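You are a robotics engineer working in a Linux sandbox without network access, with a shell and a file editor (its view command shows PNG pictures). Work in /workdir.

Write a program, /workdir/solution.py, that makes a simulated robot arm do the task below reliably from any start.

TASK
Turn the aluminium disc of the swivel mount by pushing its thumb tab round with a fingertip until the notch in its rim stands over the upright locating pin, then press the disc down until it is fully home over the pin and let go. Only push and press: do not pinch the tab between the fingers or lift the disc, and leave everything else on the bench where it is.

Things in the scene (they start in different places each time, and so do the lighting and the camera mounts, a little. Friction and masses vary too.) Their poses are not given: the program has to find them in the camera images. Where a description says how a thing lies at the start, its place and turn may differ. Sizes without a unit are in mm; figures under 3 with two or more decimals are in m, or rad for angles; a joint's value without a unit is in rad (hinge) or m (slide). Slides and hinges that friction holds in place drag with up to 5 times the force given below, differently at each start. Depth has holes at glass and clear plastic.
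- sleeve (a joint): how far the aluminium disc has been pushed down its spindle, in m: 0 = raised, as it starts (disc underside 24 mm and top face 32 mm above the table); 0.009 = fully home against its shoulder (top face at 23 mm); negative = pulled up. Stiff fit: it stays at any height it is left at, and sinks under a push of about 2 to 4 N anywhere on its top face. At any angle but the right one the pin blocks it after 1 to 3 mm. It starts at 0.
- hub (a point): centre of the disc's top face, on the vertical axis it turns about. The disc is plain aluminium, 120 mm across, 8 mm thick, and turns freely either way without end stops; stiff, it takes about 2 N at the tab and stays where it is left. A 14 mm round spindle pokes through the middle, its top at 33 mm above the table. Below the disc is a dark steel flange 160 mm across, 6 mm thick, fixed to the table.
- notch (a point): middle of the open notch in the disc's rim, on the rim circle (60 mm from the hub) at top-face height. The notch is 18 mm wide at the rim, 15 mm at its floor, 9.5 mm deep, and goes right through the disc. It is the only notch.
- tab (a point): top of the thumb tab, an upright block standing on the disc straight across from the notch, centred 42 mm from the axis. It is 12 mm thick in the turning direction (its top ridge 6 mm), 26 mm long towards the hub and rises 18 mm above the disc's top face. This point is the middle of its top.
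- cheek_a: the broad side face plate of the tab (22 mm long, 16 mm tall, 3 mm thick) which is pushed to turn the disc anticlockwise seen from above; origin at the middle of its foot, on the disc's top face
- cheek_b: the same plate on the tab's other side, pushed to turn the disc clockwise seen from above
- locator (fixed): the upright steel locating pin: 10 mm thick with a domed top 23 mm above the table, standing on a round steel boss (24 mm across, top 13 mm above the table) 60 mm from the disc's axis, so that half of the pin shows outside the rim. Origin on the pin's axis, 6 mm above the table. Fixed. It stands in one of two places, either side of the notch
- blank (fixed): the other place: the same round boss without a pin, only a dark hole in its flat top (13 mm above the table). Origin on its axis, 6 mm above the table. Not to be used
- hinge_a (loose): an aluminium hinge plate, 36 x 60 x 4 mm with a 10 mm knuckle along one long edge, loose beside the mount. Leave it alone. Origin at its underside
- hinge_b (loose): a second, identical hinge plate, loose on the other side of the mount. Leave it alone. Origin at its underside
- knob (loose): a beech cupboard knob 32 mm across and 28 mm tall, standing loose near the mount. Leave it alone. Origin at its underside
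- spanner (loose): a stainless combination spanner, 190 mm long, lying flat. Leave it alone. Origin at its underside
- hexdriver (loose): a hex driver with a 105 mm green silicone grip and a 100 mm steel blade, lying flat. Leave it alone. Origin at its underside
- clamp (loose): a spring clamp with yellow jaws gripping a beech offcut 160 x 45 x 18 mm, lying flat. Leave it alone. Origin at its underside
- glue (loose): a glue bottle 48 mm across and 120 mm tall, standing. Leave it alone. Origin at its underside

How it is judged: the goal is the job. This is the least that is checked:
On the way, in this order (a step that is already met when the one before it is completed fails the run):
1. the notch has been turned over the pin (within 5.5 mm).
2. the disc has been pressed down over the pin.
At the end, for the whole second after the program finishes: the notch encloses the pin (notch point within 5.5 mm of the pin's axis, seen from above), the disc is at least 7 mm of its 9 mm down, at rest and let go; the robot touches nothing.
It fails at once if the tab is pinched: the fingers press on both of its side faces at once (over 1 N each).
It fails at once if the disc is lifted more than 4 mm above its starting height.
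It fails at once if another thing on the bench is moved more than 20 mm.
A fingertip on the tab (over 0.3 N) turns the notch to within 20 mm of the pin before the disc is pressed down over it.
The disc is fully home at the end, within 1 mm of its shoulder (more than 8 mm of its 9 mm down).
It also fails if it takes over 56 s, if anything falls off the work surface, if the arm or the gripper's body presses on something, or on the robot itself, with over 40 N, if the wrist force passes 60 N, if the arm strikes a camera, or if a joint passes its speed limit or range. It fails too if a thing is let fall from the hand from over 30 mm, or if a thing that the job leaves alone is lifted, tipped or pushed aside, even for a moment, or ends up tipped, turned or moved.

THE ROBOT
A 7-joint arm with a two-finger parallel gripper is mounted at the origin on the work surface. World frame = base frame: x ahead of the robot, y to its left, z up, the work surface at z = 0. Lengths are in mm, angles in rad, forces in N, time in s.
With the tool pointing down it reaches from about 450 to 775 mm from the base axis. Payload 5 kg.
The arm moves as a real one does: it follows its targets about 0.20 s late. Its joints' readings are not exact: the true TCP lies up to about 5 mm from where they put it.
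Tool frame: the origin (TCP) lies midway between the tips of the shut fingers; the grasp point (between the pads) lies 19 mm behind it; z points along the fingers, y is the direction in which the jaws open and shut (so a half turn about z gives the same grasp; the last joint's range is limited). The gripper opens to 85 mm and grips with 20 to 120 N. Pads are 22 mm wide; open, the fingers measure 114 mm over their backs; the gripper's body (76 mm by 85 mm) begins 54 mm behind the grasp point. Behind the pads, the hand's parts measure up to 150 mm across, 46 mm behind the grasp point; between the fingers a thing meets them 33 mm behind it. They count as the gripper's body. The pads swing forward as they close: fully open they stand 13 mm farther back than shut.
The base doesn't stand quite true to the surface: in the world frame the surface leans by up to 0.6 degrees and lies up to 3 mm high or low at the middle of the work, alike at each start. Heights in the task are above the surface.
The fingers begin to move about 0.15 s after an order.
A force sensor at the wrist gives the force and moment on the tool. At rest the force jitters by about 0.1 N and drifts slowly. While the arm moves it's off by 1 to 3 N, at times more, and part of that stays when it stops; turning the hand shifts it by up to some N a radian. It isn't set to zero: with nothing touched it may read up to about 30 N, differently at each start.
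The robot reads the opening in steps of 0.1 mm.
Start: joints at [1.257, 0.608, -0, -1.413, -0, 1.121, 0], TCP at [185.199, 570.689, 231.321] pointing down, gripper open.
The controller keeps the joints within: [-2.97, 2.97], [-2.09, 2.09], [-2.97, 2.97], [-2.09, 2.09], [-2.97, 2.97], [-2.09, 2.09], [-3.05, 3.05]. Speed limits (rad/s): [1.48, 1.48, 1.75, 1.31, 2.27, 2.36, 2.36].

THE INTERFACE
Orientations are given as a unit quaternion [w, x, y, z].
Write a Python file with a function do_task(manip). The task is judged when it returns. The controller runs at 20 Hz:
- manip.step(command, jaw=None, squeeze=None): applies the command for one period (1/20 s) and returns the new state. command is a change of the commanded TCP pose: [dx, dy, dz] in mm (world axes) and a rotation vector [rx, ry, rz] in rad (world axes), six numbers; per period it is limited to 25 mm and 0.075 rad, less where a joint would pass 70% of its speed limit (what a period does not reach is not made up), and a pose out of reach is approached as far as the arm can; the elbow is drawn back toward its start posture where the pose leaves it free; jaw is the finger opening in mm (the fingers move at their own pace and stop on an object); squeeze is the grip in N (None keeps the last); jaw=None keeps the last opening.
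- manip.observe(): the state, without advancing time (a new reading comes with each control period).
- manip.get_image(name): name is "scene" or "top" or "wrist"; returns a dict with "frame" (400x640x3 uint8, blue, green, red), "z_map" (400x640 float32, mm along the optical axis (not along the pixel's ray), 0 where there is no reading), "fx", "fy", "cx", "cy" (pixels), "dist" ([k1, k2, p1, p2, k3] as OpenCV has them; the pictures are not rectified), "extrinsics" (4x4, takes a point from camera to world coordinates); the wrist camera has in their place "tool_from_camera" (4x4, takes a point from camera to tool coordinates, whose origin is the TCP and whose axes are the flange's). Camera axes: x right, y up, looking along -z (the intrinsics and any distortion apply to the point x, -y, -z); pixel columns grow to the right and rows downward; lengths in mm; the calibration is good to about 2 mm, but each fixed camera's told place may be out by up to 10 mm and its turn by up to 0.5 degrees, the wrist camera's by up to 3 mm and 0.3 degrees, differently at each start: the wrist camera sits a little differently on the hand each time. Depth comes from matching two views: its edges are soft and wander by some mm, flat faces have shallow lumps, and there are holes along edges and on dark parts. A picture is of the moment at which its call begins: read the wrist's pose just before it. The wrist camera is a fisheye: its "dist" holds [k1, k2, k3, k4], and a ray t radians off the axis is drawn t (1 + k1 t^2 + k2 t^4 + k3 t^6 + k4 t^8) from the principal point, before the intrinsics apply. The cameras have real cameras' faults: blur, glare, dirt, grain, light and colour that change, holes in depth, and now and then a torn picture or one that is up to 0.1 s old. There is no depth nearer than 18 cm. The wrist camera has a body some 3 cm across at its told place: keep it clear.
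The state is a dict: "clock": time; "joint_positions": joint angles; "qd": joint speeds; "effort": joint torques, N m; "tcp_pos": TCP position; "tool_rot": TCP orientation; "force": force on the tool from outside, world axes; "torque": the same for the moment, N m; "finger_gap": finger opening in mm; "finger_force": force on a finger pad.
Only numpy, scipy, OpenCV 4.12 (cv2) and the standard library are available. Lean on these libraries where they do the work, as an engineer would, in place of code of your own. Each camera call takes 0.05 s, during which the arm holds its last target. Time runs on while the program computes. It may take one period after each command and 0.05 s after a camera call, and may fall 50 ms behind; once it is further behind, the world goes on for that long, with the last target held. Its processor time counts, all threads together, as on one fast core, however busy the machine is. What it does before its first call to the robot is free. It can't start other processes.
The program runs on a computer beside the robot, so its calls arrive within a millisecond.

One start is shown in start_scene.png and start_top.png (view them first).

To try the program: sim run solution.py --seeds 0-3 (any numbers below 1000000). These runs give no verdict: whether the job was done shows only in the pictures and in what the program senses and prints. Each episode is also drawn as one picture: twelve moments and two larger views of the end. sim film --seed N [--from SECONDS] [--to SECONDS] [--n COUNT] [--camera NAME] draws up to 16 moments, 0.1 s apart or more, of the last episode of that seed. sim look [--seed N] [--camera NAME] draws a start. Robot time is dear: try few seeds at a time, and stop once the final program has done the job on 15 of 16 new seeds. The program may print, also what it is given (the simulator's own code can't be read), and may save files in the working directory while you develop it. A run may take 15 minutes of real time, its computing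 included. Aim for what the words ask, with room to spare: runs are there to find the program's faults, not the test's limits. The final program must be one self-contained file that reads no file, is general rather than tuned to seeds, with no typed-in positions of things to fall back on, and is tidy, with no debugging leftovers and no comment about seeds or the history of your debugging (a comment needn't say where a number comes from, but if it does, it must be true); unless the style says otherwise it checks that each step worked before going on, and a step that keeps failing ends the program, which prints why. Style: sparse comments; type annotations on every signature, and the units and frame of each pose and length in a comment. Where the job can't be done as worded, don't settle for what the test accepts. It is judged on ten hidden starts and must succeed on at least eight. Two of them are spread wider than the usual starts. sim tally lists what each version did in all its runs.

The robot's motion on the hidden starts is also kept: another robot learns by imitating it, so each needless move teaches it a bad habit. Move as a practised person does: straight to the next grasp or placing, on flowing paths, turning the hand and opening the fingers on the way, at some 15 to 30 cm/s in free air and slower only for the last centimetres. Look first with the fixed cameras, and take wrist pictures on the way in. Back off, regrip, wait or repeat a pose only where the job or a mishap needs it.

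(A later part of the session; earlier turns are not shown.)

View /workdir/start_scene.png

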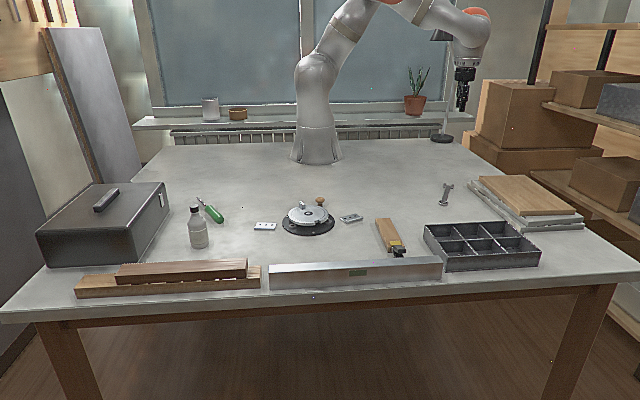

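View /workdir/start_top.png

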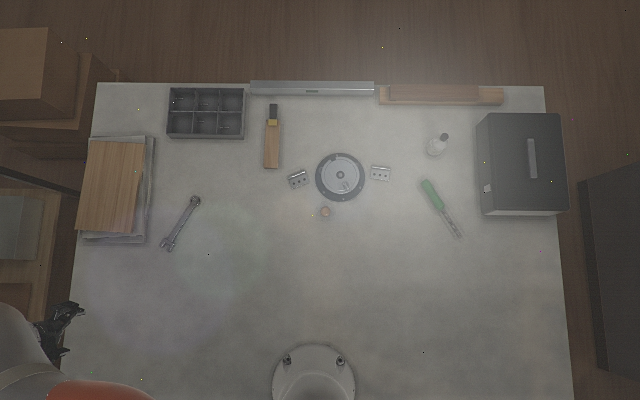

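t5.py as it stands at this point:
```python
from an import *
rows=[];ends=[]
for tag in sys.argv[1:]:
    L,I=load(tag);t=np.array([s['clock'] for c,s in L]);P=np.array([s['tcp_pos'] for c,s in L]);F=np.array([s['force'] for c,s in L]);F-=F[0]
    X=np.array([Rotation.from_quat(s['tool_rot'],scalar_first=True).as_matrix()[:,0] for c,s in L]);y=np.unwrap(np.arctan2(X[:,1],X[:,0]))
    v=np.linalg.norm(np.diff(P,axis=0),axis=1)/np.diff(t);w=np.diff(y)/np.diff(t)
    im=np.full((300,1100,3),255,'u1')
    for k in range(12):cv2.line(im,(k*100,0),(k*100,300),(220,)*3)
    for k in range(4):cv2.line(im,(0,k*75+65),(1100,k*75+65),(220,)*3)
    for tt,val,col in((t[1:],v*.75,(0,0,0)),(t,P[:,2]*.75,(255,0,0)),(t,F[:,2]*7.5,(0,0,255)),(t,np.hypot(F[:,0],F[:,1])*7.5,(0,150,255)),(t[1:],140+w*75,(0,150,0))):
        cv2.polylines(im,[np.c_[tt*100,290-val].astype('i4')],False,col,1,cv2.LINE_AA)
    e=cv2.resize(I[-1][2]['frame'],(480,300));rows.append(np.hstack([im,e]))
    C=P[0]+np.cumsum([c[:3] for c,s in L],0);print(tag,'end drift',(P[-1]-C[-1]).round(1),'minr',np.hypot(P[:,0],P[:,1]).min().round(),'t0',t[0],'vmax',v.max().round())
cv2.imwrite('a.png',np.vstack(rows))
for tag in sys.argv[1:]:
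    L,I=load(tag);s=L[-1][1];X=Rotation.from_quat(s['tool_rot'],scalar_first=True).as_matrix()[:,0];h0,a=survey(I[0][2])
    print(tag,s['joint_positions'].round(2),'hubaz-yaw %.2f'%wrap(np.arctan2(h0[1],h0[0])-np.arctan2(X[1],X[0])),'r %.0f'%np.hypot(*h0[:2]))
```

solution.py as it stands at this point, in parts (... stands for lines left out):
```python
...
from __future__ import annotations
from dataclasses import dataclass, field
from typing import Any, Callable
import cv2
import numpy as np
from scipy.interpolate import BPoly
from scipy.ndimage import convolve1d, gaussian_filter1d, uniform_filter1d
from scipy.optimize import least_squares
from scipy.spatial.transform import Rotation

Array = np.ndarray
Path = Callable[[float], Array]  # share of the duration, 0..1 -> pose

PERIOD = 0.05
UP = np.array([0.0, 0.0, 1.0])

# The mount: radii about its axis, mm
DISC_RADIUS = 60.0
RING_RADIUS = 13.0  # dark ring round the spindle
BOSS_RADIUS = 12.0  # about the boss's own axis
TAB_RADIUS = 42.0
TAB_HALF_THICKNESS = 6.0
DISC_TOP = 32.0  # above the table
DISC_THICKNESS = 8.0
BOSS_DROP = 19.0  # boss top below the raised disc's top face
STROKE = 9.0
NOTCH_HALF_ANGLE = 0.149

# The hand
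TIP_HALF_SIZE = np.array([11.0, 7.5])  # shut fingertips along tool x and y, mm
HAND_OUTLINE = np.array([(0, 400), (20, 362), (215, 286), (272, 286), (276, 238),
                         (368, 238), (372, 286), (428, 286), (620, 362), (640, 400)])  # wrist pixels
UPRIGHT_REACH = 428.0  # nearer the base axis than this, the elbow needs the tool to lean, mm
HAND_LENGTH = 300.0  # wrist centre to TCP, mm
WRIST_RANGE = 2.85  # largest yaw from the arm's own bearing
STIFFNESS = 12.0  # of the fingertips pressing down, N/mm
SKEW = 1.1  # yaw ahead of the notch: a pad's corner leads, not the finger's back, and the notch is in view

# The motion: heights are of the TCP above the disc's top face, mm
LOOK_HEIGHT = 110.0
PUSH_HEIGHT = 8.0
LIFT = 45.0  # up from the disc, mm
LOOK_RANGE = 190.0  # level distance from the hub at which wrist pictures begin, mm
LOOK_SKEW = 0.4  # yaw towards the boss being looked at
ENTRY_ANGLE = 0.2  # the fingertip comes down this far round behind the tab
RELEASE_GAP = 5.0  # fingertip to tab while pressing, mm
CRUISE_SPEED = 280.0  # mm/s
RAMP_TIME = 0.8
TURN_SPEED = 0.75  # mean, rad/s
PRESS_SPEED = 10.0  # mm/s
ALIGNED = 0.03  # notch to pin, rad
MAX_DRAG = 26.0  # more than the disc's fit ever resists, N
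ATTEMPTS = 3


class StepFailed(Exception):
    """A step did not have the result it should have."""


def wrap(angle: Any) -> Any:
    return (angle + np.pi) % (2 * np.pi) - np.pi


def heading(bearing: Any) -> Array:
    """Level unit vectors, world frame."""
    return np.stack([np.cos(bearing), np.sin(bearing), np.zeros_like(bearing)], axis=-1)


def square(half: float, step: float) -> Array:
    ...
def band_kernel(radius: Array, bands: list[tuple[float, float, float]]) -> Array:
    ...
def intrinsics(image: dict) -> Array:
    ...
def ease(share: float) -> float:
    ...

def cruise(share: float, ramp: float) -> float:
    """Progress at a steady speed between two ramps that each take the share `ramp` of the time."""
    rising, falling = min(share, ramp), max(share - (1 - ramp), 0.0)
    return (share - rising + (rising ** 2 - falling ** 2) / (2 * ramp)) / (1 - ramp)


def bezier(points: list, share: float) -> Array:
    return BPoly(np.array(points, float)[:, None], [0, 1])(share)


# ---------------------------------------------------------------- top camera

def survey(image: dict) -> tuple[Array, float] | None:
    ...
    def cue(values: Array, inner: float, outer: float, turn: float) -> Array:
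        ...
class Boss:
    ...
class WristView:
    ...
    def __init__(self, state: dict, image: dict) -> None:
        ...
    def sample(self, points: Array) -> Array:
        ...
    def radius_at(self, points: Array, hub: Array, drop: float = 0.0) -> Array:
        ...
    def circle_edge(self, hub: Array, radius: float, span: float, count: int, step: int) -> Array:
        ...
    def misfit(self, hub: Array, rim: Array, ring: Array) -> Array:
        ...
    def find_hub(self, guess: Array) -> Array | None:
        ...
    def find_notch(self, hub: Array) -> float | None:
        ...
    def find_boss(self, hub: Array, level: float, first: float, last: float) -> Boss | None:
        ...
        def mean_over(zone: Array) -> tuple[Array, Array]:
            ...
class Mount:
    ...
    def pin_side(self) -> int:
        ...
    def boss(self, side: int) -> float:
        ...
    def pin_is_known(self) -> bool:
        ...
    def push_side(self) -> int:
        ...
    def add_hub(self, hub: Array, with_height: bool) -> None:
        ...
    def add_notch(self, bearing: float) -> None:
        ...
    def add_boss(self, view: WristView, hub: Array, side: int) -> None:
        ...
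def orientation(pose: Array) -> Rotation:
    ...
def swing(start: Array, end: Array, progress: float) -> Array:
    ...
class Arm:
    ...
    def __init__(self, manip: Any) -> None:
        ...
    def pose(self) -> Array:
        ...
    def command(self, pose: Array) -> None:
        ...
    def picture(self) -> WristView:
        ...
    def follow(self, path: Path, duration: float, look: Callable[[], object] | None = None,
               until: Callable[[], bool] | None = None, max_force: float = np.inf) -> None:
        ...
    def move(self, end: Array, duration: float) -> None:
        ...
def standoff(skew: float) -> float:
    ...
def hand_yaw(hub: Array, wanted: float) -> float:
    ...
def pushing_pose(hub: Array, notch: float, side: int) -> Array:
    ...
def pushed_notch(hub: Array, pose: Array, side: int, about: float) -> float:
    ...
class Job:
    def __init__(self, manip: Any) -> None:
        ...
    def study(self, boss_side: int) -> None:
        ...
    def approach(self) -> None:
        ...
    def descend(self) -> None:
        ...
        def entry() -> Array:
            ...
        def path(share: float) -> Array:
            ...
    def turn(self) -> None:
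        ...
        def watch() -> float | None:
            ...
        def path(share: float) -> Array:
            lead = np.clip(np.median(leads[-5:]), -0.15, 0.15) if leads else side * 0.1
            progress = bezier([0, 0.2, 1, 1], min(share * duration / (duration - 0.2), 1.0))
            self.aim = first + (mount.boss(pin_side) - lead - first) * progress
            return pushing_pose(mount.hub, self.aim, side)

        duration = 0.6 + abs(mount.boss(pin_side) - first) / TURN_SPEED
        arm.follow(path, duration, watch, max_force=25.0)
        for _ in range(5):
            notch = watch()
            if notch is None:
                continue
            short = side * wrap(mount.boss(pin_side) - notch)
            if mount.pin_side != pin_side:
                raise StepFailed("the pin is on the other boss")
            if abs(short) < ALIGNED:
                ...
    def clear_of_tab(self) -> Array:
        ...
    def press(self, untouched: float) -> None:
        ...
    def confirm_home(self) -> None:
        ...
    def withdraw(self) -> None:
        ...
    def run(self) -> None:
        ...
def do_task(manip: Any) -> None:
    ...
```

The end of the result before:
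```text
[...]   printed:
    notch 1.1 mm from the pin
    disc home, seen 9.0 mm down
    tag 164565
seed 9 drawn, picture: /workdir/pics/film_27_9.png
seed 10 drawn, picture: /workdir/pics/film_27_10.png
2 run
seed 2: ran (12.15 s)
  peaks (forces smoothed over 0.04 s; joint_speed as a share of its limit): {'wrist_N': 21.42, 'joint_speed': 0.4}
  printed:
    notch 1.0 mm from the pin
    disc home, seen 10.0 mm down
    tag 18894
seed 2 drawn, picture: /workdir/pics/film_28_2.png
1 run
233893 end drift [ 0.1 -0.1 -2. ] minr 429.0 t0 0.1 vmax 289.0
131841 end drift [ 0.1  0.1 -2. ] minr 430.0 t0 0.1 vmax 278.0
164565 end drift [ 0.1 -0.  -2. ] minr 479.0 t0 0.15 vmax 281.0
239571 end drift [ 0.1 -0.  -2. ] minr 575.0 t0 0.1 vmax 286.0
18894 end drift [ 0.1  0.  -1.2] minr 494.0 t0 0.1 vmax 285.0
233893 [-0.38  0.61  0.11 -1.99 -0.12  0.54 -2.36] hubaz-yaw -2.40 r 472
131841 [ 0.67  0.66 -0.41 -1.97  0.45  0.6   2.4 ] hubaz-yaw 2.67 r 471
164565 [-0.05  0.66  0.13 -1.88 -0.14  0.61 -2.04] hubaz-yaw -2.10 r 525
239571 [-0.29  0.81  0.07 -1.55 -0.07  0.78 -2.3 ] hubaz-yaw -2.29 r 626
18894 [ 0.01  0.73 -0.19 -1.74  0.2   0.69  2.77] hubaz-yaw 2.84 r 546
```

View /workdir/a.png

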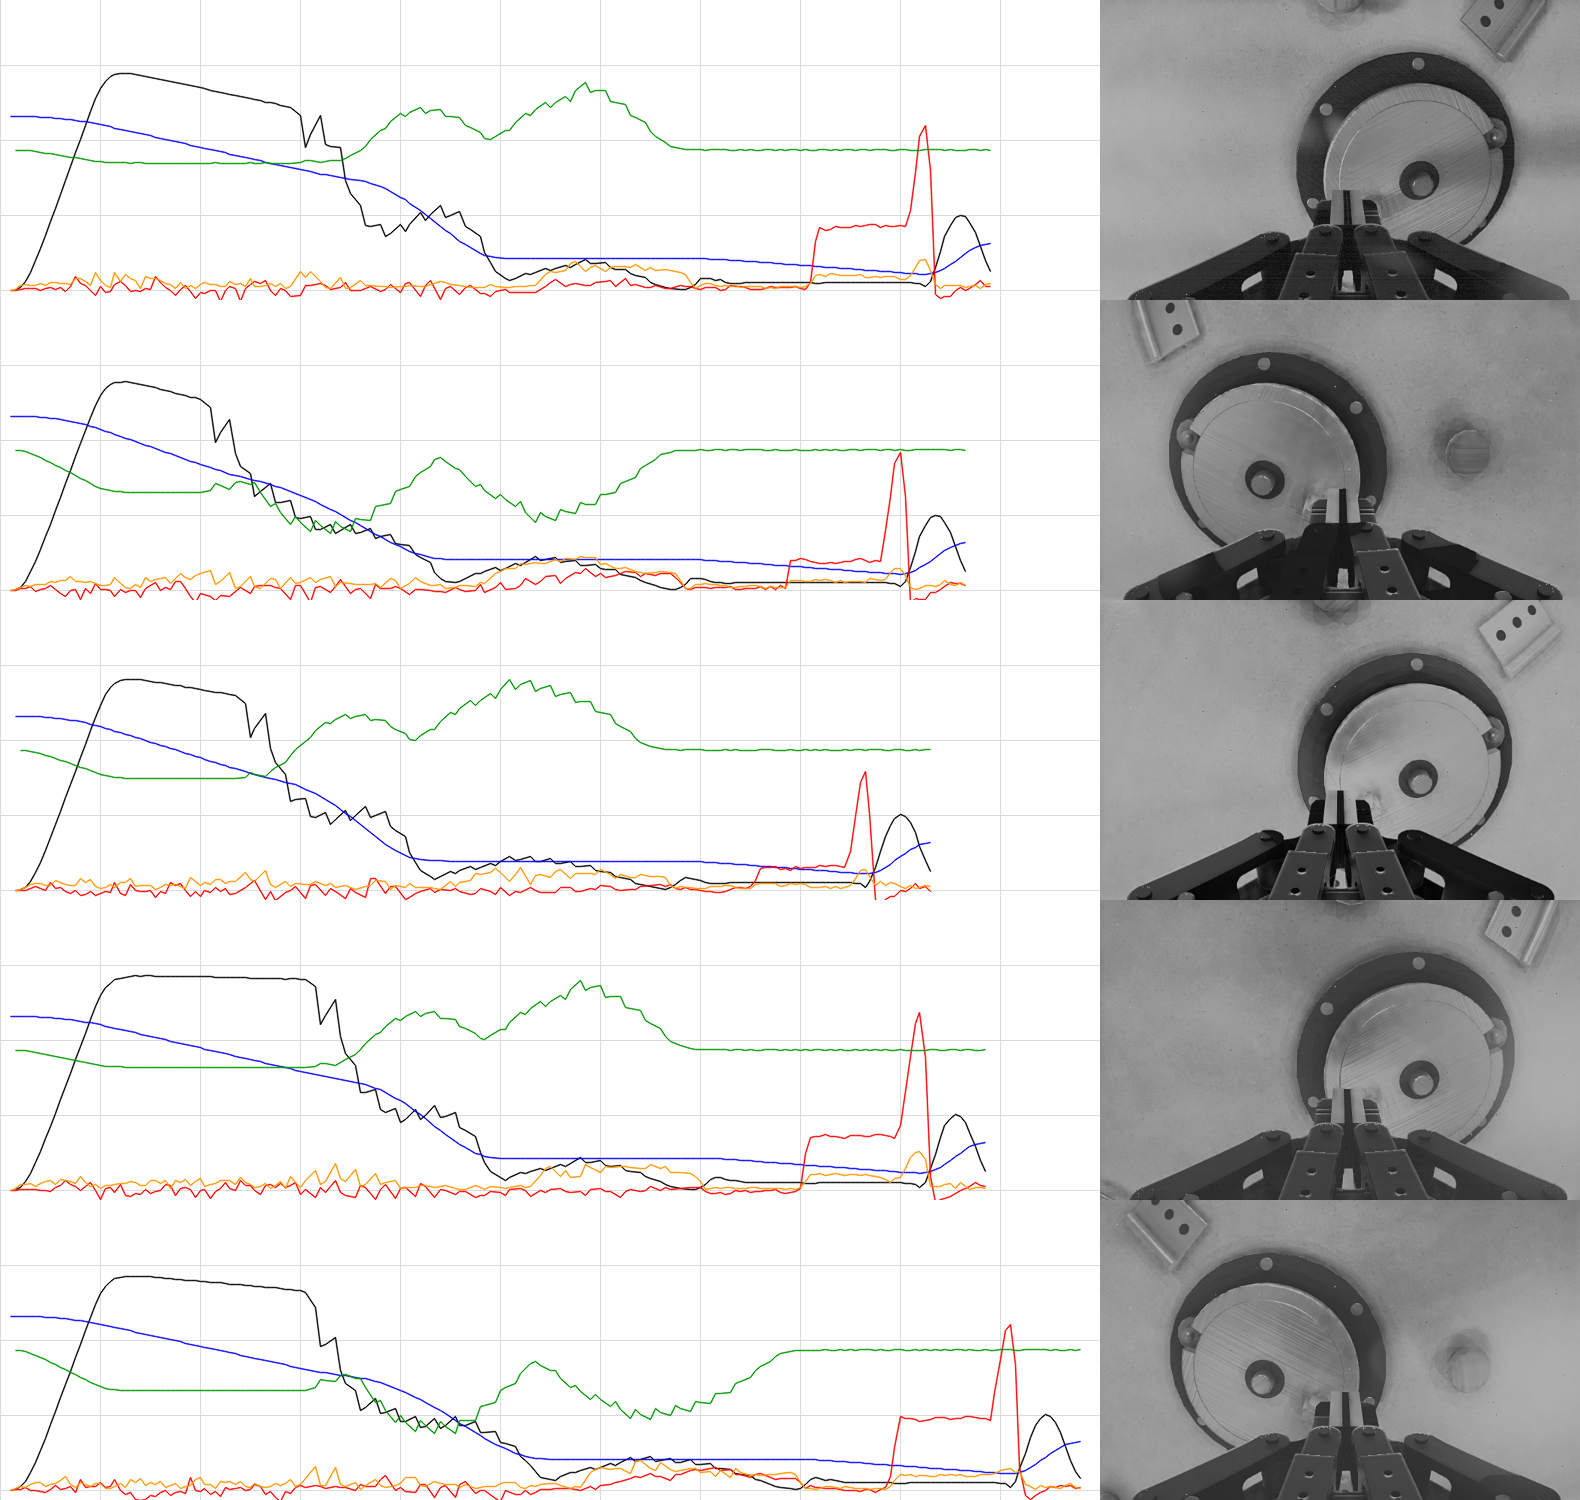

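```bash
cd /workdir; sed -i 's/^WRIST_RANGE = 2.85/WRIST_RANGE = 2.95/' solution.py; rm data/r_*
# 1: blocked press (pin bearing misread by 9 degrees on the first attempt)
cat solution.py - part_log.py > f1.py <<'E'

_b=Mount.boss;_w=Job.withdraw;BIAS=[.16]
Mount.boss=lambda s,side:_b(s,side)+BIAS[0]
def w(s): BIAS[0]=0;_w(s)
Job.withdraw=w
E
# 2: tight wrist range and leaning tool
cat solution.py - part_log.py > f2.py <<'E'

WRIST_RANGE=1.9;UPRIGHT_REACH=465.0
E
# 3: wrong first guess of the pin's side
cat solution.py - part_log.py > f3.py <<'E'

_a=Job.approach;N=[0]
def a(s):
    _a(s)
    if not N[0]: s.mount.pin_vote*=-1;N[0]=1
Job.approach=a
E
sim run f1.py --seeds 9; sim run f1.py --seeds 2; sim run f2.py --seeds 7; sim run f3.py --seeds 10; sed -i 's/(300,1100,3)/(300,1100,3)/; s/tt\*100/tt*50/' t5.py; python3 t5.py $(ls -tr data | grep ^r_ | sed 's/r_//;s/.pkl//')
```

View /workdir/a.png

```text
seed 9: ran (19.45 s)
  peaks (forces smoothed over 0.04 s; joint_speed as a share of its limit): {'wrist_N': 23.9, 'joint_speed': 0.43}
  printed:
    notch 0.2 mm from the pin
    attempt failed: the disc is only 2.8 mm down
    notch 0.3 mm from the pin
    disc home, seen 9.2 mm down
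    tag 239571
seed 9 drawn, picture: /workdir/pics/film_29_9.png
1 run
seed 2: ran (24.65 s)
  peaks (forces smoothed over 0.04 s; joint_speed as a share of its limit): {'wrist_N': 27.16, 'joint_speed': 0.43}
  printed:
    notch 0.8 mm from the pin
    attempt failed: the disc is only 4.0 mm down
    attempt failed: the notch stopped 3 mm from the pin
    notch 0.2 mm from the pin
    disc home, seen 9.5 mm down
    tag 18894
seed 2 drawn, picture: /workdir/pics/film_30_2.png
1 run
seed 7: ran (16.9 s)
  peaks (forces smoothed over 0.04 s; joint_speed as a share of its limit): {'wrist_N': 16.57, 'joint_speed': 0.4}
  printed:
    attempt failed: the notch stopped 3 mm from the pin
    notch 1.0 mm from the pin
    disc home, seen 9.9 mm down
    tag 131841
seed 7 drawn, picture: /workdir/pics/film_31_7.png
1 run
seed 10: ran (15.8 s)
  peaks (forces smoothed over 0.04 s; joint_speed as a share of its limit): {'wrist_N': 16.63, 'joint_speed': 0.38}
  printed:
    attempt failed: the pin is not where it seemed to be
    notch 1.1 mm from the pin
    disc home, seen 9.8 mm down
    tag 164565
seed 10 drawn, picture: /workdir/pics/film_32_10.png
1 run
239571 end drift [ 0.1 -0.  -2. ] minr 575.0 t0 0.1 vmax 286.0
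18894 end drift [ 0.1 -0.  -1.2] minr 494.0 t0 0.1 vmax 285.0
131841 end drift [ 0.1  0.  -1.2] minr 430.0 t0 0.1 vmax 278.0
164565 end drift [ 0.1 -0.  -2. ] minr 479.0 t0 0.1 vmax 281.0
239571 [-0.22  0.89 -0.09 -1.4   0.1   0.86 -0.18] hubaz-yaw -0.03 r 626
18894 [-0.22  0.79  0.09 -1.6  -0.09  0.75  0.81] hubaz-yaw 0.69 r 546
131841 [ 0.31  0.68  0.02 -1.83 -0.02  0.63  0.57] hubaz-yaw 0.46 r 471
164565 [-0.1   0.67  0.19 -1.88 -0.21  0.61 -2.  ] hubaz-yaw -2.11 r 525
```

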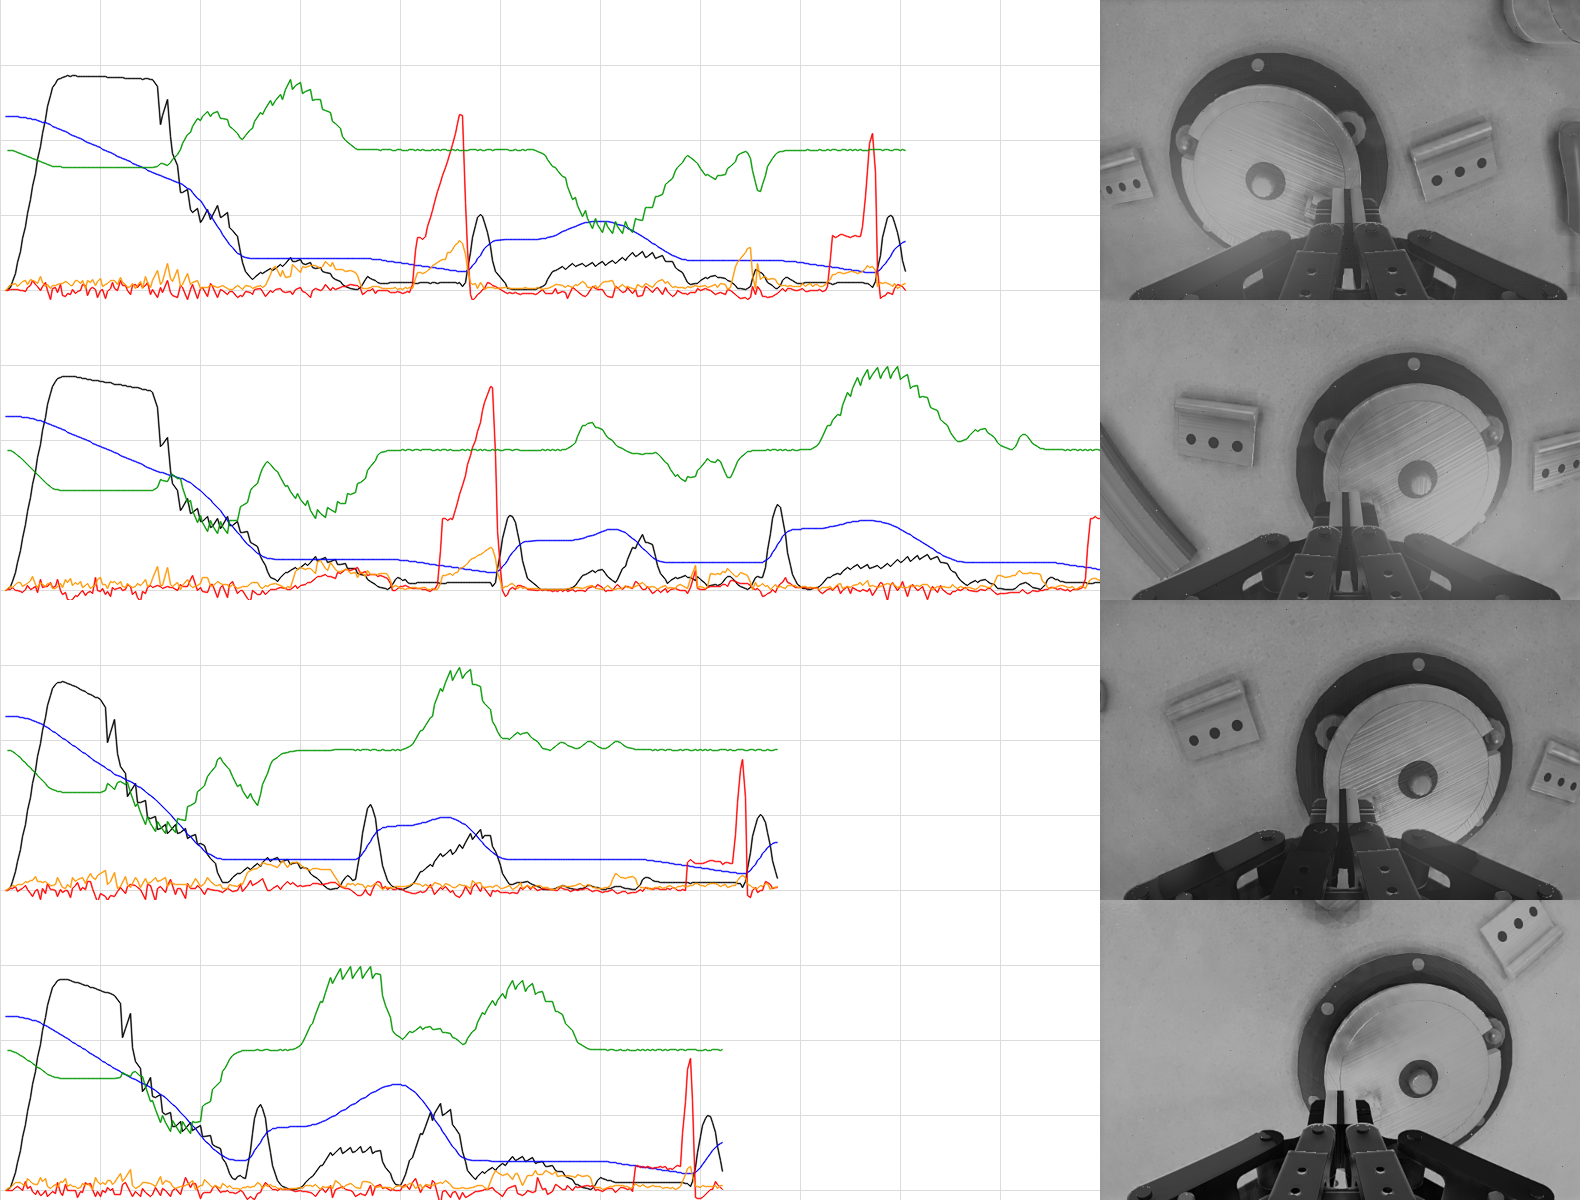

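```bash
cd /workdir; python3 - <<'E'
s=open('solution.py').read()
def rep(a,b):
    global s
    assert s.count(a)==1,a
    s=s.replace(a,b)
a=s.index("PERIOD = 0.05");b=s.index("class StepFailed")
s=s[:a]+'''PERIOD = 0.05  # s
UP = np.array([0.0, 0.0, 1.0])

# The mount, mm; radii are about its axis
DISC_RADIUS = 60.0
RING_RADIUS = 13.0  # dark ring round the spindle
BOSS_RADIUS = 12.0  # about the boss's own axis
TAB_RADIUS = 42.0
TAB_HALF_THICKNESS = 6.0
DISC_TOP = 32.0  # above the table
DISC_THICKNESS = 8.0
BOSS_DROP = 19.0  # boss top below the raised disc's top face
STROKE = 9.0
NOTCH_HALF_ANGLE = 0.149  # rad
MAX_DRAG = 26.0  # N, more than the disc's fit resists with

# The hand
TIP_HALF_SIZE = np.array([11.0, 7.5])  # mm, shut fingertips along tool x and y
HAND_OUTLINE = np.array([(0, 400), (20, 362), (215, 286), (272, 286), (276, 238), (368, 238),
                         (372, 286), (428, 286), (620, 362), (640, 400)])  # wrist picture, pixels
HAND_LENGTH = 300.0  # mm, wrist centre to TCP
UPRIGHT_REACH = 428.0  # mm; nearer the base axis the tool leans, to spare the elbow's range
WRIST_RANGE = 2.95  # rad, largest yaw from the arm's own bearing
STIFFNESS = 12.0  # N/mm, fingertips pressing down

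# The motion
SKEW = 1.1  # rad, yaw ahead of the notch: a pad's corner leads and the notch stays in view
LOOK_SKEW = 0.4  # rad, yaw from the notch towards the boss being looked at
LOOK_RANGE = 190.0  # mm, level distance from the hub at which wrist pictures begin
LOOK_HEIGHT = 110.0  # mm, TCP above the disc's top face
PUSH_HEIGHT = 8.0  # mm, TCP above the disc's top face
ENTRY_ANGLE = 0.2  # rad, how far round behind the tab the fingertip comes down
RELEASE_GAP = 5.0  # mm, fingertip to tab while pressing
LIFT = 45.0  # mm, straight up
CRUISE_SPEED = 280.0  # mm/s
RAMP_TIME = 0.8  # s
TURN_SPEED = 0.75  # rad/s, mean
PRESS_SPEED = 10.0  # mm/s
MAX_SHORT, MAX_OVER = 0.03, 0.04  # rad, notch before and past the pin
ATTEMPTS = 3


'''+s[b:]
rep("if abs(short) < ALIGNED:","if -MAX_OVER < short < MAX_SHORT:")
rep("def wrap(angle: Any) -> Any:","def wrap(angle: float | Array) -> float | Array:")
rep("def heading(bearing: Any)","def heading(bearing: float | Array)")
rep("def bezier(points: list, share","def bezier(points: list[float] | list[Array], share")
open('solution.py','w').write(s)
E
awk 'length>104' solution.py; sed -n '60,$p' solution.py
```

```text
        """Radial errors (mm) of edge points. Where the disc's wall shows, either of its edges counts."""
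        return Boss(float(bearings[best + margin]), float(np.clip(hole, 0, 1)), float(middle_seen[best]))
        if len(mount.bosses[pin_side]) < 2 or mount.pin_side != pin_side or mount.push_side() != self.side:
        raise StepFailed("the disc cannot be seen" if sunk is None else f"the disc is only {sunk:.1f} mm down")
PRESS_SPEED = 10.0  # mm/s
MAX_SHORT, MAX_OVER = 0.03, 0.04  # rad, notch before and past the pin
ATTEMPTS = 3


class StepFailed(Exception):
    """A step did not have the result it should have."""


def wrap(angle: float | Array) -> float | Array:
    return (angle + np.pi) % (2 * np.pi) - np.pi


def heading(bearing: float | Array) -> Array:
    """Level unit vectors, world frame."""
    return np.stack([np.cos(bearing), np.sin(bearing), np.zeros_like(bearing)], axis=-1)


def square(half: float, step: float) -> Array:
    """Level grid of offsets, world axes, mm."""
    x, y = np.meshgrid(*[np.arange(-half, half + step / 2, step)] * 2)
    return np.stack([x, y, np.zeros_like(x)], axis=-1)


def band_kernel(radius: Array, bands: list[tuple[float, float, float]]) -> Array:
    """Kernel that adds up weighted means over rings (inner mm, outer mm, weight)."""
    kernel = np.zeros(radius.shape, np.float32)
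    for inner, outer, weight in bands:
        ring = (radius >= inner) & (radius < outer)
        kernel[ring] = weight / ring.sum()
    return kernel


def intrinsics(image: dict) -> Array:
    return np.array([[image["fx"], 0, image["cx"]], [0, image["fy"], image["cy"]], [0, 0, 1]])


def ease(share: float) -> float:
    return share * share * (3 - 2 * share)


def cruise(share: float, ramp: float) -> float:
    """Progress at a steady speed between two ramps that each take the share `ramp` of the time."""
    rising, falling = min(share, ramp), max(share - (1 - ramp), 0.0)
    return (share - rising + (rising ** 2 - falling ** 2) / (2 * ramp)) / (1 - ramp)


def bezier(points: list[float] | list[Array], share: float) -> Array:
    return BPoly(np.array(points, float)[:, None], [0, 1])(share)


# ---------------------------------------------------------------- top camera

def survey(image: dict) -> tuple[Array, float] | None:
    """Rough hub point (world, mm) and notch bearing from the top camera."""
    depth = image["z_map"]
    pixels = np.dstack(np.meshgrid(*map(np.arange, depth.shape[::-1]))).astype(np.float32)
    rays = cv2.undistortPoints(pixels.reshape(-1, 1, 2), intrinsics(image), image["dist"])
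    local = np.dstack([rays.reshape(pixels.shape), np.ones_like(depth)]) * depth[..., None]
    camera = image["extrinsics"]
    cloud = local @ (camera[:3, :3] * [1, -1, -1]).T + camera[:3, 3]
    reach = np.hypot(cloud[..., 0], cloud[..., 1])
    valid = (depth > 0) & (reach > 300) & (reach < 950)

    table = cloud[valid & (np.abs(cloud[..., 2]) < 40)][::15]
    if len(table) < 200:
        return None
    plane = least_squares(lambda k: table[:, :2] @ k[:2] + k[2] - table[:, 2], np.zeros(3),
                          loss="cauchy", f_scale=3.0, x_scale=[0.01, 0.01, 5]).x
    height = cloud[..., 2] - cloud[..., :2] @ plane[:2] - plane[2]

    radius = np.linalg.norm(square(30, 1), axis=-1) * np.median(depth[valid]) / image["fx"]
    raised = (valid & (np.abs(height - DISC_TOP) < 9)).astype(np.float32)
    low = (valid & (np.abs(height) < 14)).astype(np.float32)
    score = np.minimum(cv2.filter2D(raised, -1, band_kernel(radius, [(0, 52, 1)])),
                       cv2.filter2D(low, -1, band_kernel(radius, [(70, 88, 1)])))
    if score.max() < 0.6:
        return None
    near = (score > 0.9 * score.max()) & (raised > 0)
    near &= np.linalg.norm(pixels - cv2.minMaxLoc(score)[3], axis=-1) < 8
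    hub = cloud[near].mean(axis=0)
    around = valid & (np.linalg.norm(cloud - hub, axis=-1) < 95)
    points, rise = cloud[around], height[around]
    grey = cv2.cvtColor(image["frame"], cv2.COLOR_BGR2GRAY)[around].astype(float)
    for _ in range(2):
        hub = points[(np.linalg.norm(points - hub, axis=1) < 72) & (rise > 20)].mean(axis=0)

    distance = np.linalg.norm((points - hub)[:, :2], axis=1)
    bearing = np.arctan2(points[:, 1] - hub[1], points[:, 0] - hub[0])
    trial = np.radians(np.arange(-180, 180, 2))

    def cue(values: Array, inner: float, outer: float, turn: float) -> Array:
        ring = (distance > inner) & (distance < outer)
        weight = np.exp(-0.5 * (wrap(bearing[ring] - trial[:, None] - turn) / 0.11) ** 2)
        profile = weight @ values[ring] / (weight.sum(axis=1) + 1e-9)
        profile -= uniform_filter1d(profile, 30, mode="wrap")
        return profile / (profile.std() + 1e-9)

    # The notch is low and dark, and the tab stands straight across from it.
    evidence = cue(rise, 29, 52, np.pi) - cue(rise, 49, 60, 0) - cue(grey, 49, 58, 0)
    return hub, float(trial[evidence.argmax()])


# -------------------------------------------------------------- wrist camera

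@dataclass
class Boss:
    bearing: float
    hole: float  # darkness of its middle: about 1 for the blank, about 0 for the pin
    hole_seen: float  # share of the middle's outer half that the disc does not hide


class WristView:
    """A wrist picture that can be sampled at world points."""

    def __init__(self, state: dict, image: dict) -> None:
        tool = Rotation.from_quat(state["tool_rot"], scalar_first=True).as_matrix()
        mounting = image["tool_from_camera"]
        self.eye = state["tcp_pos"] + tool @ mounting[:3, 3]  # world, mm
        self.axes = tool @ mounting[:3, :3] * [1, -1, -1]
        self.lens = intrinsics(image), np.asarray(image["dist"], float)
        grey = cv2.cvtColor(image["frame"], cv2.COLOR_BGR2GRAY).astype(np.float32)
        self.grey = cv2.fillPoly(cv2.GaussianBlur(grey, (0, 0), 0.8), [HAND_OUTLINE], np.nan)

    def sample(self, points: Array) -> Array:
        """Grey levels at a 2D array of world points; NaN behind the hand or out of view."""
        local = (points - self.eye).reshape(-1, 1, 3) @ self.axes
        pixels = cv2.fisheye.distortPoints(local[..., :2] / local[..., 2:], *self.lens)
        pixels = pixels.reshape(*points.shape[:2], 2).astype(np.float32)
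        return cv2.remap(self.grey, pixels, None, cv2.INTER_LINEAR, borderValue=np.nan)

    def radius_at(self, points: Array, hub: Array, drop: float = 0.0) -> Array:
        """How far (mm) from the axis the sight lines to world points pass, `drop` mm below the hub."""
        sight = points - self.eye
        offset = self.eye - hub + sight * (hub[2] - drop - self.eye[2]) / sight[..., 2:]
        return np.hypot(offset[..., 0], offset[..., 1])

    def circle_edge(self, hub: Array, radius: float, span: float, count: int, step: int) -> Array:
        """World points near a circle where the picture brightens (step 1) or darkens (-1) outwards."""
        spokes = heading(np.linspace(0, 2 * np.pi, count, endpoint=False))
        radii = radius + np.arange(-span, span, 0.2)
        grey = self.sample(hub + spokes[:, None] * radii[:, None])
        seen = np.isfinite(grey).all(axis=1)
        if not seen.any():
            return np.empty((0, 3))
        slope = step * gaussian_filter1d(grey[seen], 2.5, axis=1, order=1, mode="nearest")
        strength = slope.max(axis=1)
        points = hub + spokes[seen] * radii[slope.argmax(axis=1), None]
        return points[strength > 0.4 * np.percentile(strength, 75)]

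    def misfit(self, hub: Array, rim: Array, ring: Array) -> Array:
        """Radial errors (mm) of edge points. Where the disc's wall shows, either of its edges counts."""
        upper = self.radius_at(rim, hub) - DISC_RADIUS
        outline = np.minimum(upper, self.radius_at(rim, hub, DISC_THICKNESS) - DISC_RADIUS)
        return np.append(np.where(np.abs(upper) < np.abs(outline), upper, outline),
                         self.radius_at(ring, hub) - RING_RADIUS)

    def find_hub(self, guess: Array) -> Array | None:
        """Hub point (world, mm) from the rim and the dark ring; their size gives the height."""
        patch = guess + square(110, 2.5)
        grey = self.sample(patch)
        if np.isfinite(grey).mean() < 0.3:
            return None
        kernel = band_kernel(np.linalg.norm(square(67.5, 2.5), axis=-1),
                             [(7.5, 12.5, -1), (15, 22, 1), (48, 57, 1), (62, 68, -1)])
        match = cv2.matchTemplate(np.nan_to_num(grey, nan=np.nanmean(grey)), kernel, cv2.TM_CCORR)
        column, row = np.add(cv2.minMaxLoc(match)[3], len(kernel) // 2)
        hub = patch[row, column]
        for span in (6.0, 4.0):
            rim = self.circle_edge(hub, DISC_RADIUS, span, 120, -1)
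            ring = self.circle_edge(hub, RING_RADIUS, 4.0, 36, 1)
            if len(rim) < 30 or len(ring) < 12:
                return None
            fit = least_squares(self.misfit, hub, args=(rim, ring), loss="cauchy", f_scale=0.5,
                                xtol=1e-4, max_nfev=12)
            hub = fit.x
        return hub if np.mean(np.abs(fit.fun) < 0.8) > 0.7 else None

    def find_notch(self, hub: Array) -> float | None:
        """Bearing of the notch, from its edge nearer the camera: the other one shows its wall."""
        step = np.radians(0.25)
        bearings = np.arange(0, 2 * np.pi, step)
        spokes = heading(bearings)
        track = self.sample(hub + spokes * np.arange(52.5, 58.0)[:, None, None]).mean(axis=0)
        face = self.sample(hub + spokes * np.array([46.0, 48.0])[:, None, None]).mean(axis=0)
        half = round(NOTCH_HALF_ANGLE / step)
        level, inside = convolve1d([track, face], np.full(half, 1 / half), mode="wrap")
        beside = np.minimum(np.roll(level, 2 * half), np.roll(level, -2 * half))
        dip = np.nan_to_num(1 - level / (np.minimum(beside, inside) + 1))
        middle = int(dip.argmax())
        if dip[middle] < 0.15:
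            return None
        near_side = 1 if np.cross(spokes[middle], self.eye - hub)[2] > 0 else -1
        slope = near_side * gaussian_filter1d(track, 2, order=1, mode="wrap")
        search = (middle + near_side * np.arange(half // 3, 5 * half // 3)) % len(bearings)
        edge = search[np.nan_to_num(slope[search]).argmax()]
        return float(wrap(bearings[edge] - near_side * NOTCH_HALF_ANGLE))

    def find_boss(self, hub: Array, level: float, first: float, last: float) -> Boss | None:
        """The light half-round on the dark flange between two bearings, its top at z = level (mm)."""
        step, margin = np.radians(0.5), 32
        bearings = np.arange(first - margin * step, last + margin * step, step)
        radii = np.arange(DISC_RADIUS, 75.0, 0.5)[:, None]
        points = np.append(hub[:2], level) + heading(bearings) * radii[..., None]
        grey = self.sample(points)
        seen = np.isfinite(grey)
        for drop in (0.0, DISC_THICKNESS):
            seen &= self.radius_at(points, hub, drop) > DISC_RADIUS + 0.8
        grey, seen = np.where(seen, grey, 0).astype(np.float32), seen.astype(np.float32)
        turn = np.arange(-margin, margin + 1) * step
        spread = np.hypot(radii * np.cos(turn) - DISC_RADIUS, radii * np.sin(turn))

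        def mean_over(zone: Array) -> tuple[Array, Array]:
            kernel = (zone / zone.sum()).astype(np.float32)
            share = cv2.matchTemplate(seen, kernel, cv2.TM_CCORR)[0]
            return cv2.matchTemplate(grey, kernel, cv2.TM_CCORR)[0] / np.maximum(share, 1e-3), share

        outline = (spread > BOSS_RADIUS - 3) & (spread < BOSS_RADIUS)
        top, top_seen = mean_over(outline)
        flange, _ = mean_over((spread > BOSS_RADIUS) & (spread < BOSS_RADIUS + 3))
        contrast = np.where(top_seen > 0.35, (top - flange) / (top + 1), 0)
        best = int(contrast.argmax())
        if contrast[best] < 0.08 or best in (0, len(contrast) - 1):
            return None
        # A screw head is too narrow to light up both shoulders of the outline.
        shoulder = min(mean_over(outline & (side * radii * turn > 5))[0][best] for side in (1, -1))
        if shoulder - flange[best] < 0.4 * (top[best] - flange[best]):
            return None
        middle, middle_seen = mean_over(spread < 4.5)
        flanks, _ = mean_over((spread > 7) & (spread < 10.5) & (radii < DISC_RADIUS + 5))
        hole = (flanks[best] - middle[best]) / max(flanks[best] - flange[best], 1.0)
        return Boss(float(bearings[best + margin]), float(np.clip(hole, 0, 1)), float(middle_seen[best]))


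# ------------------------------------------------------------- what is known

@dataclass
class Mount:
    """Running estimates. Medians drop the odd late or torn picture."""

    hub: Array  # world, mm
    notch: float  # bearing before the push
    raised_z: float | None = None  # top face before any pressing (world, mm), once it is settled
    hubs: list[Array] = field(default_factory=list)
    notches: list[float] = field(default_factory=list)
    bosses: dict[int, list[float]] = field(default_factory=lambda: {1: [], -1: []})  # bearings by side
    pin_vote: float = 0.0  # its sign is the side of the notch on which the pin stood at first

    @property
    def pin_side(self) -> int:
        return 1 if self.pin_vote > 0 else -1

    def boss(self, side: int) -> float:
        return float(np.median(self.bosses[side][-7:]))

    def pin_is_known(self) -> bool:
        return abs(self.pin_vote) > 0.3 and len(self.notches) >= 2

    def push_side(self) -> int:
        if not self.bosses[self.pin_side]:
            return self.pin_side
        return 1 if self.boss(self.pin_side) > self.notch else -1

    def add_hub(self, hub: Array, with_height: bool) -> None:
        self.hubs.append(hub)
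        z = np.median(self.hubs[-5:], axis=0)[2] if with_height else self.hub[2]
        self.hub = np.append(np.median(self.hubs[-3:], axis=0)[:2], z)

    def add_notch(self, bearing: float) -> None:
        self.notches.append(self.notch + wrap(bearing - self.notch))
        self.notch = float(np.median(self.notches[-5:]))

    def add_boss(self, view: WristView, hub: Array, side: int) -> None:
        if len(self.bosses[side]) >= 3:
            ends = self.boss(side) + np.array([-0.2, 0.2])
        else:
            ends = np.sort(self.notch + side * np.array([0.3, 2.0]))
        top = hub[2] if self.raised_z is None else self.raised_z
        boss = view.find_boss(hub, top - BOSS_DROP, *ends)
        if boss:
            self.bosses[side].append(boss.bearing)
            self.pin_vote += side * max(boss.hole_seen - 0.1, 0) * (0.55 - boss.hole)


# -------------------------------------------------------------------- motion

def orientation(pose: Array) -> Rotation:
    """Tool rotation (world frame): down, but with the wrist leaning outwards close to the base."""
    lean = max(UPRIGHT_REACH - np.hypot(pose[0], pose[1]), 0) / HAND_LENGTH
    axis = heading(np.arctan2(pose[1], pose[0]) + np.pi / 2)
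    return Rotation.from_rotvec(lean * axis) * Rotation.from_euler("xz", [np.pi, pose[3]])


def swing(start: Array, end: Array, progress: float) -> Array:
    """A pose between two, on a curve round the base that stays within reach."""
    pose = start + (end - start) * progress
    reach = np.interp(progress, [0, 1], [np.hypot(p[0], p[1]) for p in (start, end)])
    bearing = np.interp(progress, [0, 1], [np.arctan2(p[1], p[0]) for p in (start, end)])
    pose[:2] = reach * heading(bearing)[:2]
    return pose


class Arm:
    """Follows timed paths with the fingers shut, taking wrist pictures on the way."""

    def __init__(self, manip: Any) -> None:
        self.manip = manip
        self.state = manip.observe()
        self.target = np.zeros(4)  # commanded pose
        self.target = self.pose()
        self.velocity = np.zeros(4)  # of the commanded pose where the last path ended, per s

    def pose(self) -> Array:
        x_axis = Rotation.from_quat(self.state["tool_rot"], scalar_first=True).as_matrix()[:, 0]
        yaw = self.target[3] + wrap(np.arctan2(x_axis[1], x_axis[0]) - self.target[3])
        return np.append(self.state["tcp_pos"], yaw)

    def command(self, pose: Array) -> None:
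        change = pose - self.target
        change /= max(1.0, np.linalg.norm(change[:3]) / 20, abs(change[3]) / 0.07)
        turn = orientation(self.target + change) * orientation(self.target).inv()
        self.target = self.target + change
        self.state = self.manip.step([*change[:3], *turn.as_rotvec()], jaw=0.0, squeeze=60.0)

    def picture(self) -> WristView:
        self.state = self.manip.observe()
        return WristView(self.state, self.manip.get_image("wrist"))

    def follow(self, path: Path, duration: float, look: Callable[[], object] | None = None,
               until: Callable[[], bool] | None = None, max_force: float = np.inf) -> None:
        """Runs along a path that `look` may shift; such shifts are blended in."""
        began, untouched = self.manip.observe()["clock"], self.state["force"]
        slack = self.target - path(0.0)
        share, steps = 0.0, 0
        while share < 1 and not (until and until()):
            # Time spent on a picture is made up over the next few periods.
            due = self.manip.observe()["clock"] - began + PERIOD
            share = min(due / duration, share + 1.35 * PERIOD / duration, 1.0)
            slack *= 0.7
            planned = path(share)
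            self.command(planned + slack)
            if np.linalg.norm(self.state["force"] - untouched) > max_force:
                raise StepFailed("the hand met unexpected resistance")
            steps += 1
            if look and steps % 3 == 0 and share < 1:
                look()
                slack += planned - path(share)
        self.velocity = (path(share) - path(share - 0.001)) / (0.001 * duration)

    def move(self, end: Array, duration: float) -> None:
        start = self.target
        self.follow(lambda share: start + (end - start) * ease(share), duration)


def standoff(skew: float) -> float:
    """Distance (mm) from the tab's mid-plane to the TCP when the fingertip just touches it."""
    return TAB_HALF_THICKNESS + TIP_HALF_SIZE @ np.abs([np.sin(skew), np.cos(skew)])


def hand_yaw(hub: Array, wanted: float) -> float:
    """The nearest yaw that the last joint allows over the hub (world, mm)."""
    arm_bearing = np.arctan2(hub[1], hub[0])
    return float(np.clip(wanted, arm_bearing - WRIST_RANGE, arm_bearing + WRIST_RANGE))


def pushing_pose(hub: Array, notch: float, side: int) -> Array:
    """Pose with a fingertip's corner against the tab, for turning the disc towards `side`."""
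    yaw = hand_yaw(hub, notch + side * SKEW)
    across = side * standoff(yaw - notch) * heading(notch + np.pi / 2)
    return np.append(hub - TAB_RADIUS * heading(notch) + across + PUSH_HEIGHT * UP, yaw)


def pushed_notch(hub: Array, pose: Array, side: int, about: float) -> float:
    """Bearing of the notch, near `about`, if the fingertip at `pose` touches the tab."""
    to_hub = (hub - pose[:3])[:2]
    bearing = np.arctan2(to_hub[1], to_hub[0])
    bearing += side * np.arcsin(min(standoff(pose[3] - about) / np.linalg.norm(to_hub), 1.0))
    return about + wrap(bearing - about)


# ------------------------------------------------------------------- the job

class Job:
    def __init__(self, manip: Any) -> None:
        self.arm = Arm(manip)
        for _ in range(ATTEMPTS):
            found = survey(manip.get_image("top"))
            if found:
                break
        else:
            raise StepFailed("the top camera does not show the disc")
        self.mount = Mount(*found)
        self.side = 1  # of the push
        self.aim = self.mount.notch  # notch bearing that the hand is placed for

    def study(self, boss_side: int) -> None:
        """Updates the estimates from a wrist picture of the untouched disc."""
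        mount = self.mount
        if np.linalg.norm((self.arm.pose()[:3] - mount.hub)[:2]) > LOOK_RANGE:
            return
        view = self.arm.picture()
        hub = view.find_hub(mount.hub)
        notch = None if hub is None else view.find_notch(hub)
        if notch is not None:
            mount.add_hub(hub, with_height=True)
            mount.add_notch(notch)
            mount.add_boss(view, hub, boss_side)

    def approach(self) -> None:
        """Heads for a point above the tab, only until the pin has been told from the blank."""
        arm, mount = self.arm, self.mount
        for side in (1, -1):
            start, end = arm.target, pushing_pose(mount.hub, mount.notch - side * ENTRY_ANGLE, side)
            end[2:] = mount.hub[2] + LOOK_HEIGHT, hand_yaw(mount.hub, mount.notch + side * LOOK_SKEW)
            length = 2 * np.linalg.norm((swing(start, end, 0.5) - start)[:3])
            duration = max(length / CRUISE_SPEED + RAMP_TIME, abs(end[3] - start[3]) / TURN_SPEED,
                           2 * RAMP_TIME)
            arm.follow(lambda share: swing(start, end, cruise(share, RAMP_TIME / duration)), duration,
                       lambda: self.study(side), mount.pin_is_known)
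            if mount.pin_is_known():
                return
        raise StepFailed("the wrist camera cannot tell the pin from the blank")

    def descend(self) -> None:
        """Curves on down to put the fingertip behind the tab."""
        arm, mount = self.arm, self.mount
        pin_side = mount.pin_side
        self.side = mount.push_side()

        def entry() -> Array:
            self.aim = mount.notch - self.side * ENTRY_ANGLE
            return pushing_pose(mount.hub, self.aim, self.side)

        start = arm.target
        duration = max(1.4, abs(entry()[3] - start[3]) / TURN_SPEED)
        onward = start + arm.velocity * duration / 4

        def path(share: float) -> Array:
            end = entry()
            above = np.append(end[:3] + 70 * UP, end[3] + (onward[3] - end[3]) / 3)
            return bezier([start, onward, above, end + [0, 0, 4, 0], end], share)

        arm.follow(path, duration, lambda: self.study(pin_side), max_force=12.0)
        if np.linalg.norm((arm.pose() - arm.target)[:2]) > 4:
            raise StepFailed("the arm did not reach the tab")
        if mount.raised_z is None:
            mount.raised_z = mount.hub[2]
        if len(mount.bosses[pin_side]) < 2 or mount.pin_side != pin_side or mount.push_side() != self.side:
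            raise StepFailed("the pin is not where it seemed to be")

    def turn(self) -> None:
        """Pushes the tab round; the hand turns with it, so the notch stays put in the picture."""
        arm, mount, side, pin_side = self.arm, self.mount, self.side, self.mount.pin_side
        first = self.aim
        leads: list[float] = []  # seen notch bearing less the one that the hand's pose implies

        def watch() -> float | None:
            """Takes a picture and returns the notch's bearing, if it can be told."""
            view = arm.picture()
            hub = view.find_hub(mount.hub)
            notch = None
            if hub is not None:
                mount.add_hub(hub, with_height=False)
                mount.add_boss(view, hub, pin_side)
                notch = view.find_notch(hub)
            pose = arm.pose()
            if notch is not None and side * wrap(notch - mount.notch) > 0.06:
                leads.append(wrap(notch - pushed_notch(hub, pose, side, notch)))
            if len(leads) >= 3:
                return pushed_notch(mount.hub, pose, side, self.aim) + np.median(leads[-3:])
            return notch

        def path(share: float) -> Array:
            lead = np.clip(np.median(leads[-5:]), -0.15, 0.15) if leads else side * 0.1
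            progress = bezier([0, 0.2, 1, 1], min(share * duration / (duration - 0.2), 1.0))
            self.aim = first + (mount.boss(pin_side) - lead - first) * progress
            return pushing_pose(mount.hub, self.aim, side)

        duration = 0.6 + abs(mount.boss(pin_side) - first) / TURN_SPEED
        arm.follow(path, duration, watch, max_force=25.0)
        for _ in range(5):
            notch = watch()
            if notch is None:
                continue
            short = side * wrap(mount.boss(pin_side) - notch)
            if mount.pin_side != pin_side:
                raise StepFailed("the pin is on the other boss")
            if -MAX_OVER < short < MAX_SHORT:
                print(f"notch {abs(short) * DISC_RADIUS:.1f} mm from the pin")
                return
            if not 0 < short < 0.3:
                raise StepFailed(f"the notch stopped {abs(short) * DISC_RADIUS:.0f} mm from the pin")
            self.aim += side * short
            arm.move(pushing_pose(mount.hub, self.aim, side), 0.3)
            arm.move(arm.target, 0.2)
        raise StepFailed("the notch was not seen to settle over the pin")

    def clear_of_tab(self) -> Array:
        """The commanded pose, drawn back from the tab."""
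        return self.arm.target + np.append(self.side * RELEASE_GAP * heading(self.aim + np.pi / 2), 0)

    def press(self, untouched: float) -> None:
        """Presses beside the tab until the force climbs above the sliding drag, then lifts off.

        `untouched` is the upward force (N) that the sensor reads in free air.
        """
        arm, mount = self.arm, self.mount
        start, end = arm.target, self.clear_of_tab()
        arm.follow(lambda share: bezier([start, start, end, end, end - [0, 0, 2, 0]], share), 0.35)
        drag = depth = 0.0
        while depth < STROKE + 6 and arm.target[2] > mount.raised_z - 3 * STROKE:
            arm.command(arm.target - [0, 0, PRESS_SPEED * PERIOD, 0])
            force = arm.state["force"][2] - untouched
            depth = mount.raised_z - arm.pose()[2] - force / STIFFNESS
            if depth < STROKE / 2:
                drag = force
            if force > drag + 6 or drag > MAX_DRAG:
                break
        start = arm.target
        arm.follow(lambda share: start + [0, 0, LIFT * bezier([0, 0.15, 1, 1], share), 0], 0.55)
        arm.move(arm.target, 0.2)

    def confirm_home(self) -> None:
        sunk = None
        for _ in range(ATTEMPTS):
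            hub = self.arm.picture().find_hub(self.mount.hub - STROKE / 2 * UP)
            if hub is not None:
                sunk = self.mount.raised_z - hub[2]
                if sunk > STROKE - 1.5:
                    print(f"disc home, seen {sunk:.1f} mm down")
                    return
        raise StepFailed("the disc cannot be seen" if sunk is None else f"the disc is only {sunk:.1f} mm down")

    def withdraw(self) -> None:
        """Gets clear of the tab, sideways first so as not to drag the disc up."""
        arm, mount = self.arm, self.mount
        if arm.pose()[2] < mount.hub[2] + 25:
            arm.move(self.clear_of_tab(), 0.25)
            arm.move(arm.target + [0, 0, LIFT, 0], 0.5)
        arm.move(arm.target, 0.5)
        arm.target = arm.pose()  # forgets any steps that the controller cut short
        mount.hubs.clear()
        mount.notches.clear()
        mount.notch = self.aim

    def run(self) -> None:
        for _ in range(ATTEMPTS):
            try:
                self.approach()
                self.descend()
                untouched = self.arm.state["force"][2]
                self.turn()
                self.press(untouched)
                self.confirm_home()
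                return
            except StepFailed as failure:
                print(f"attempt failed: {failure}")
                self.withdraw()
        raise StepFailed(f"no success in {ATTEMPTS} attempts")


def do_task(manip: Any) -> None:
    cv2.setNumThreads(1)
    try:
        Job(manip).run()
    except StepFailed as failure:
        print(f"giving up: {failure}")
```

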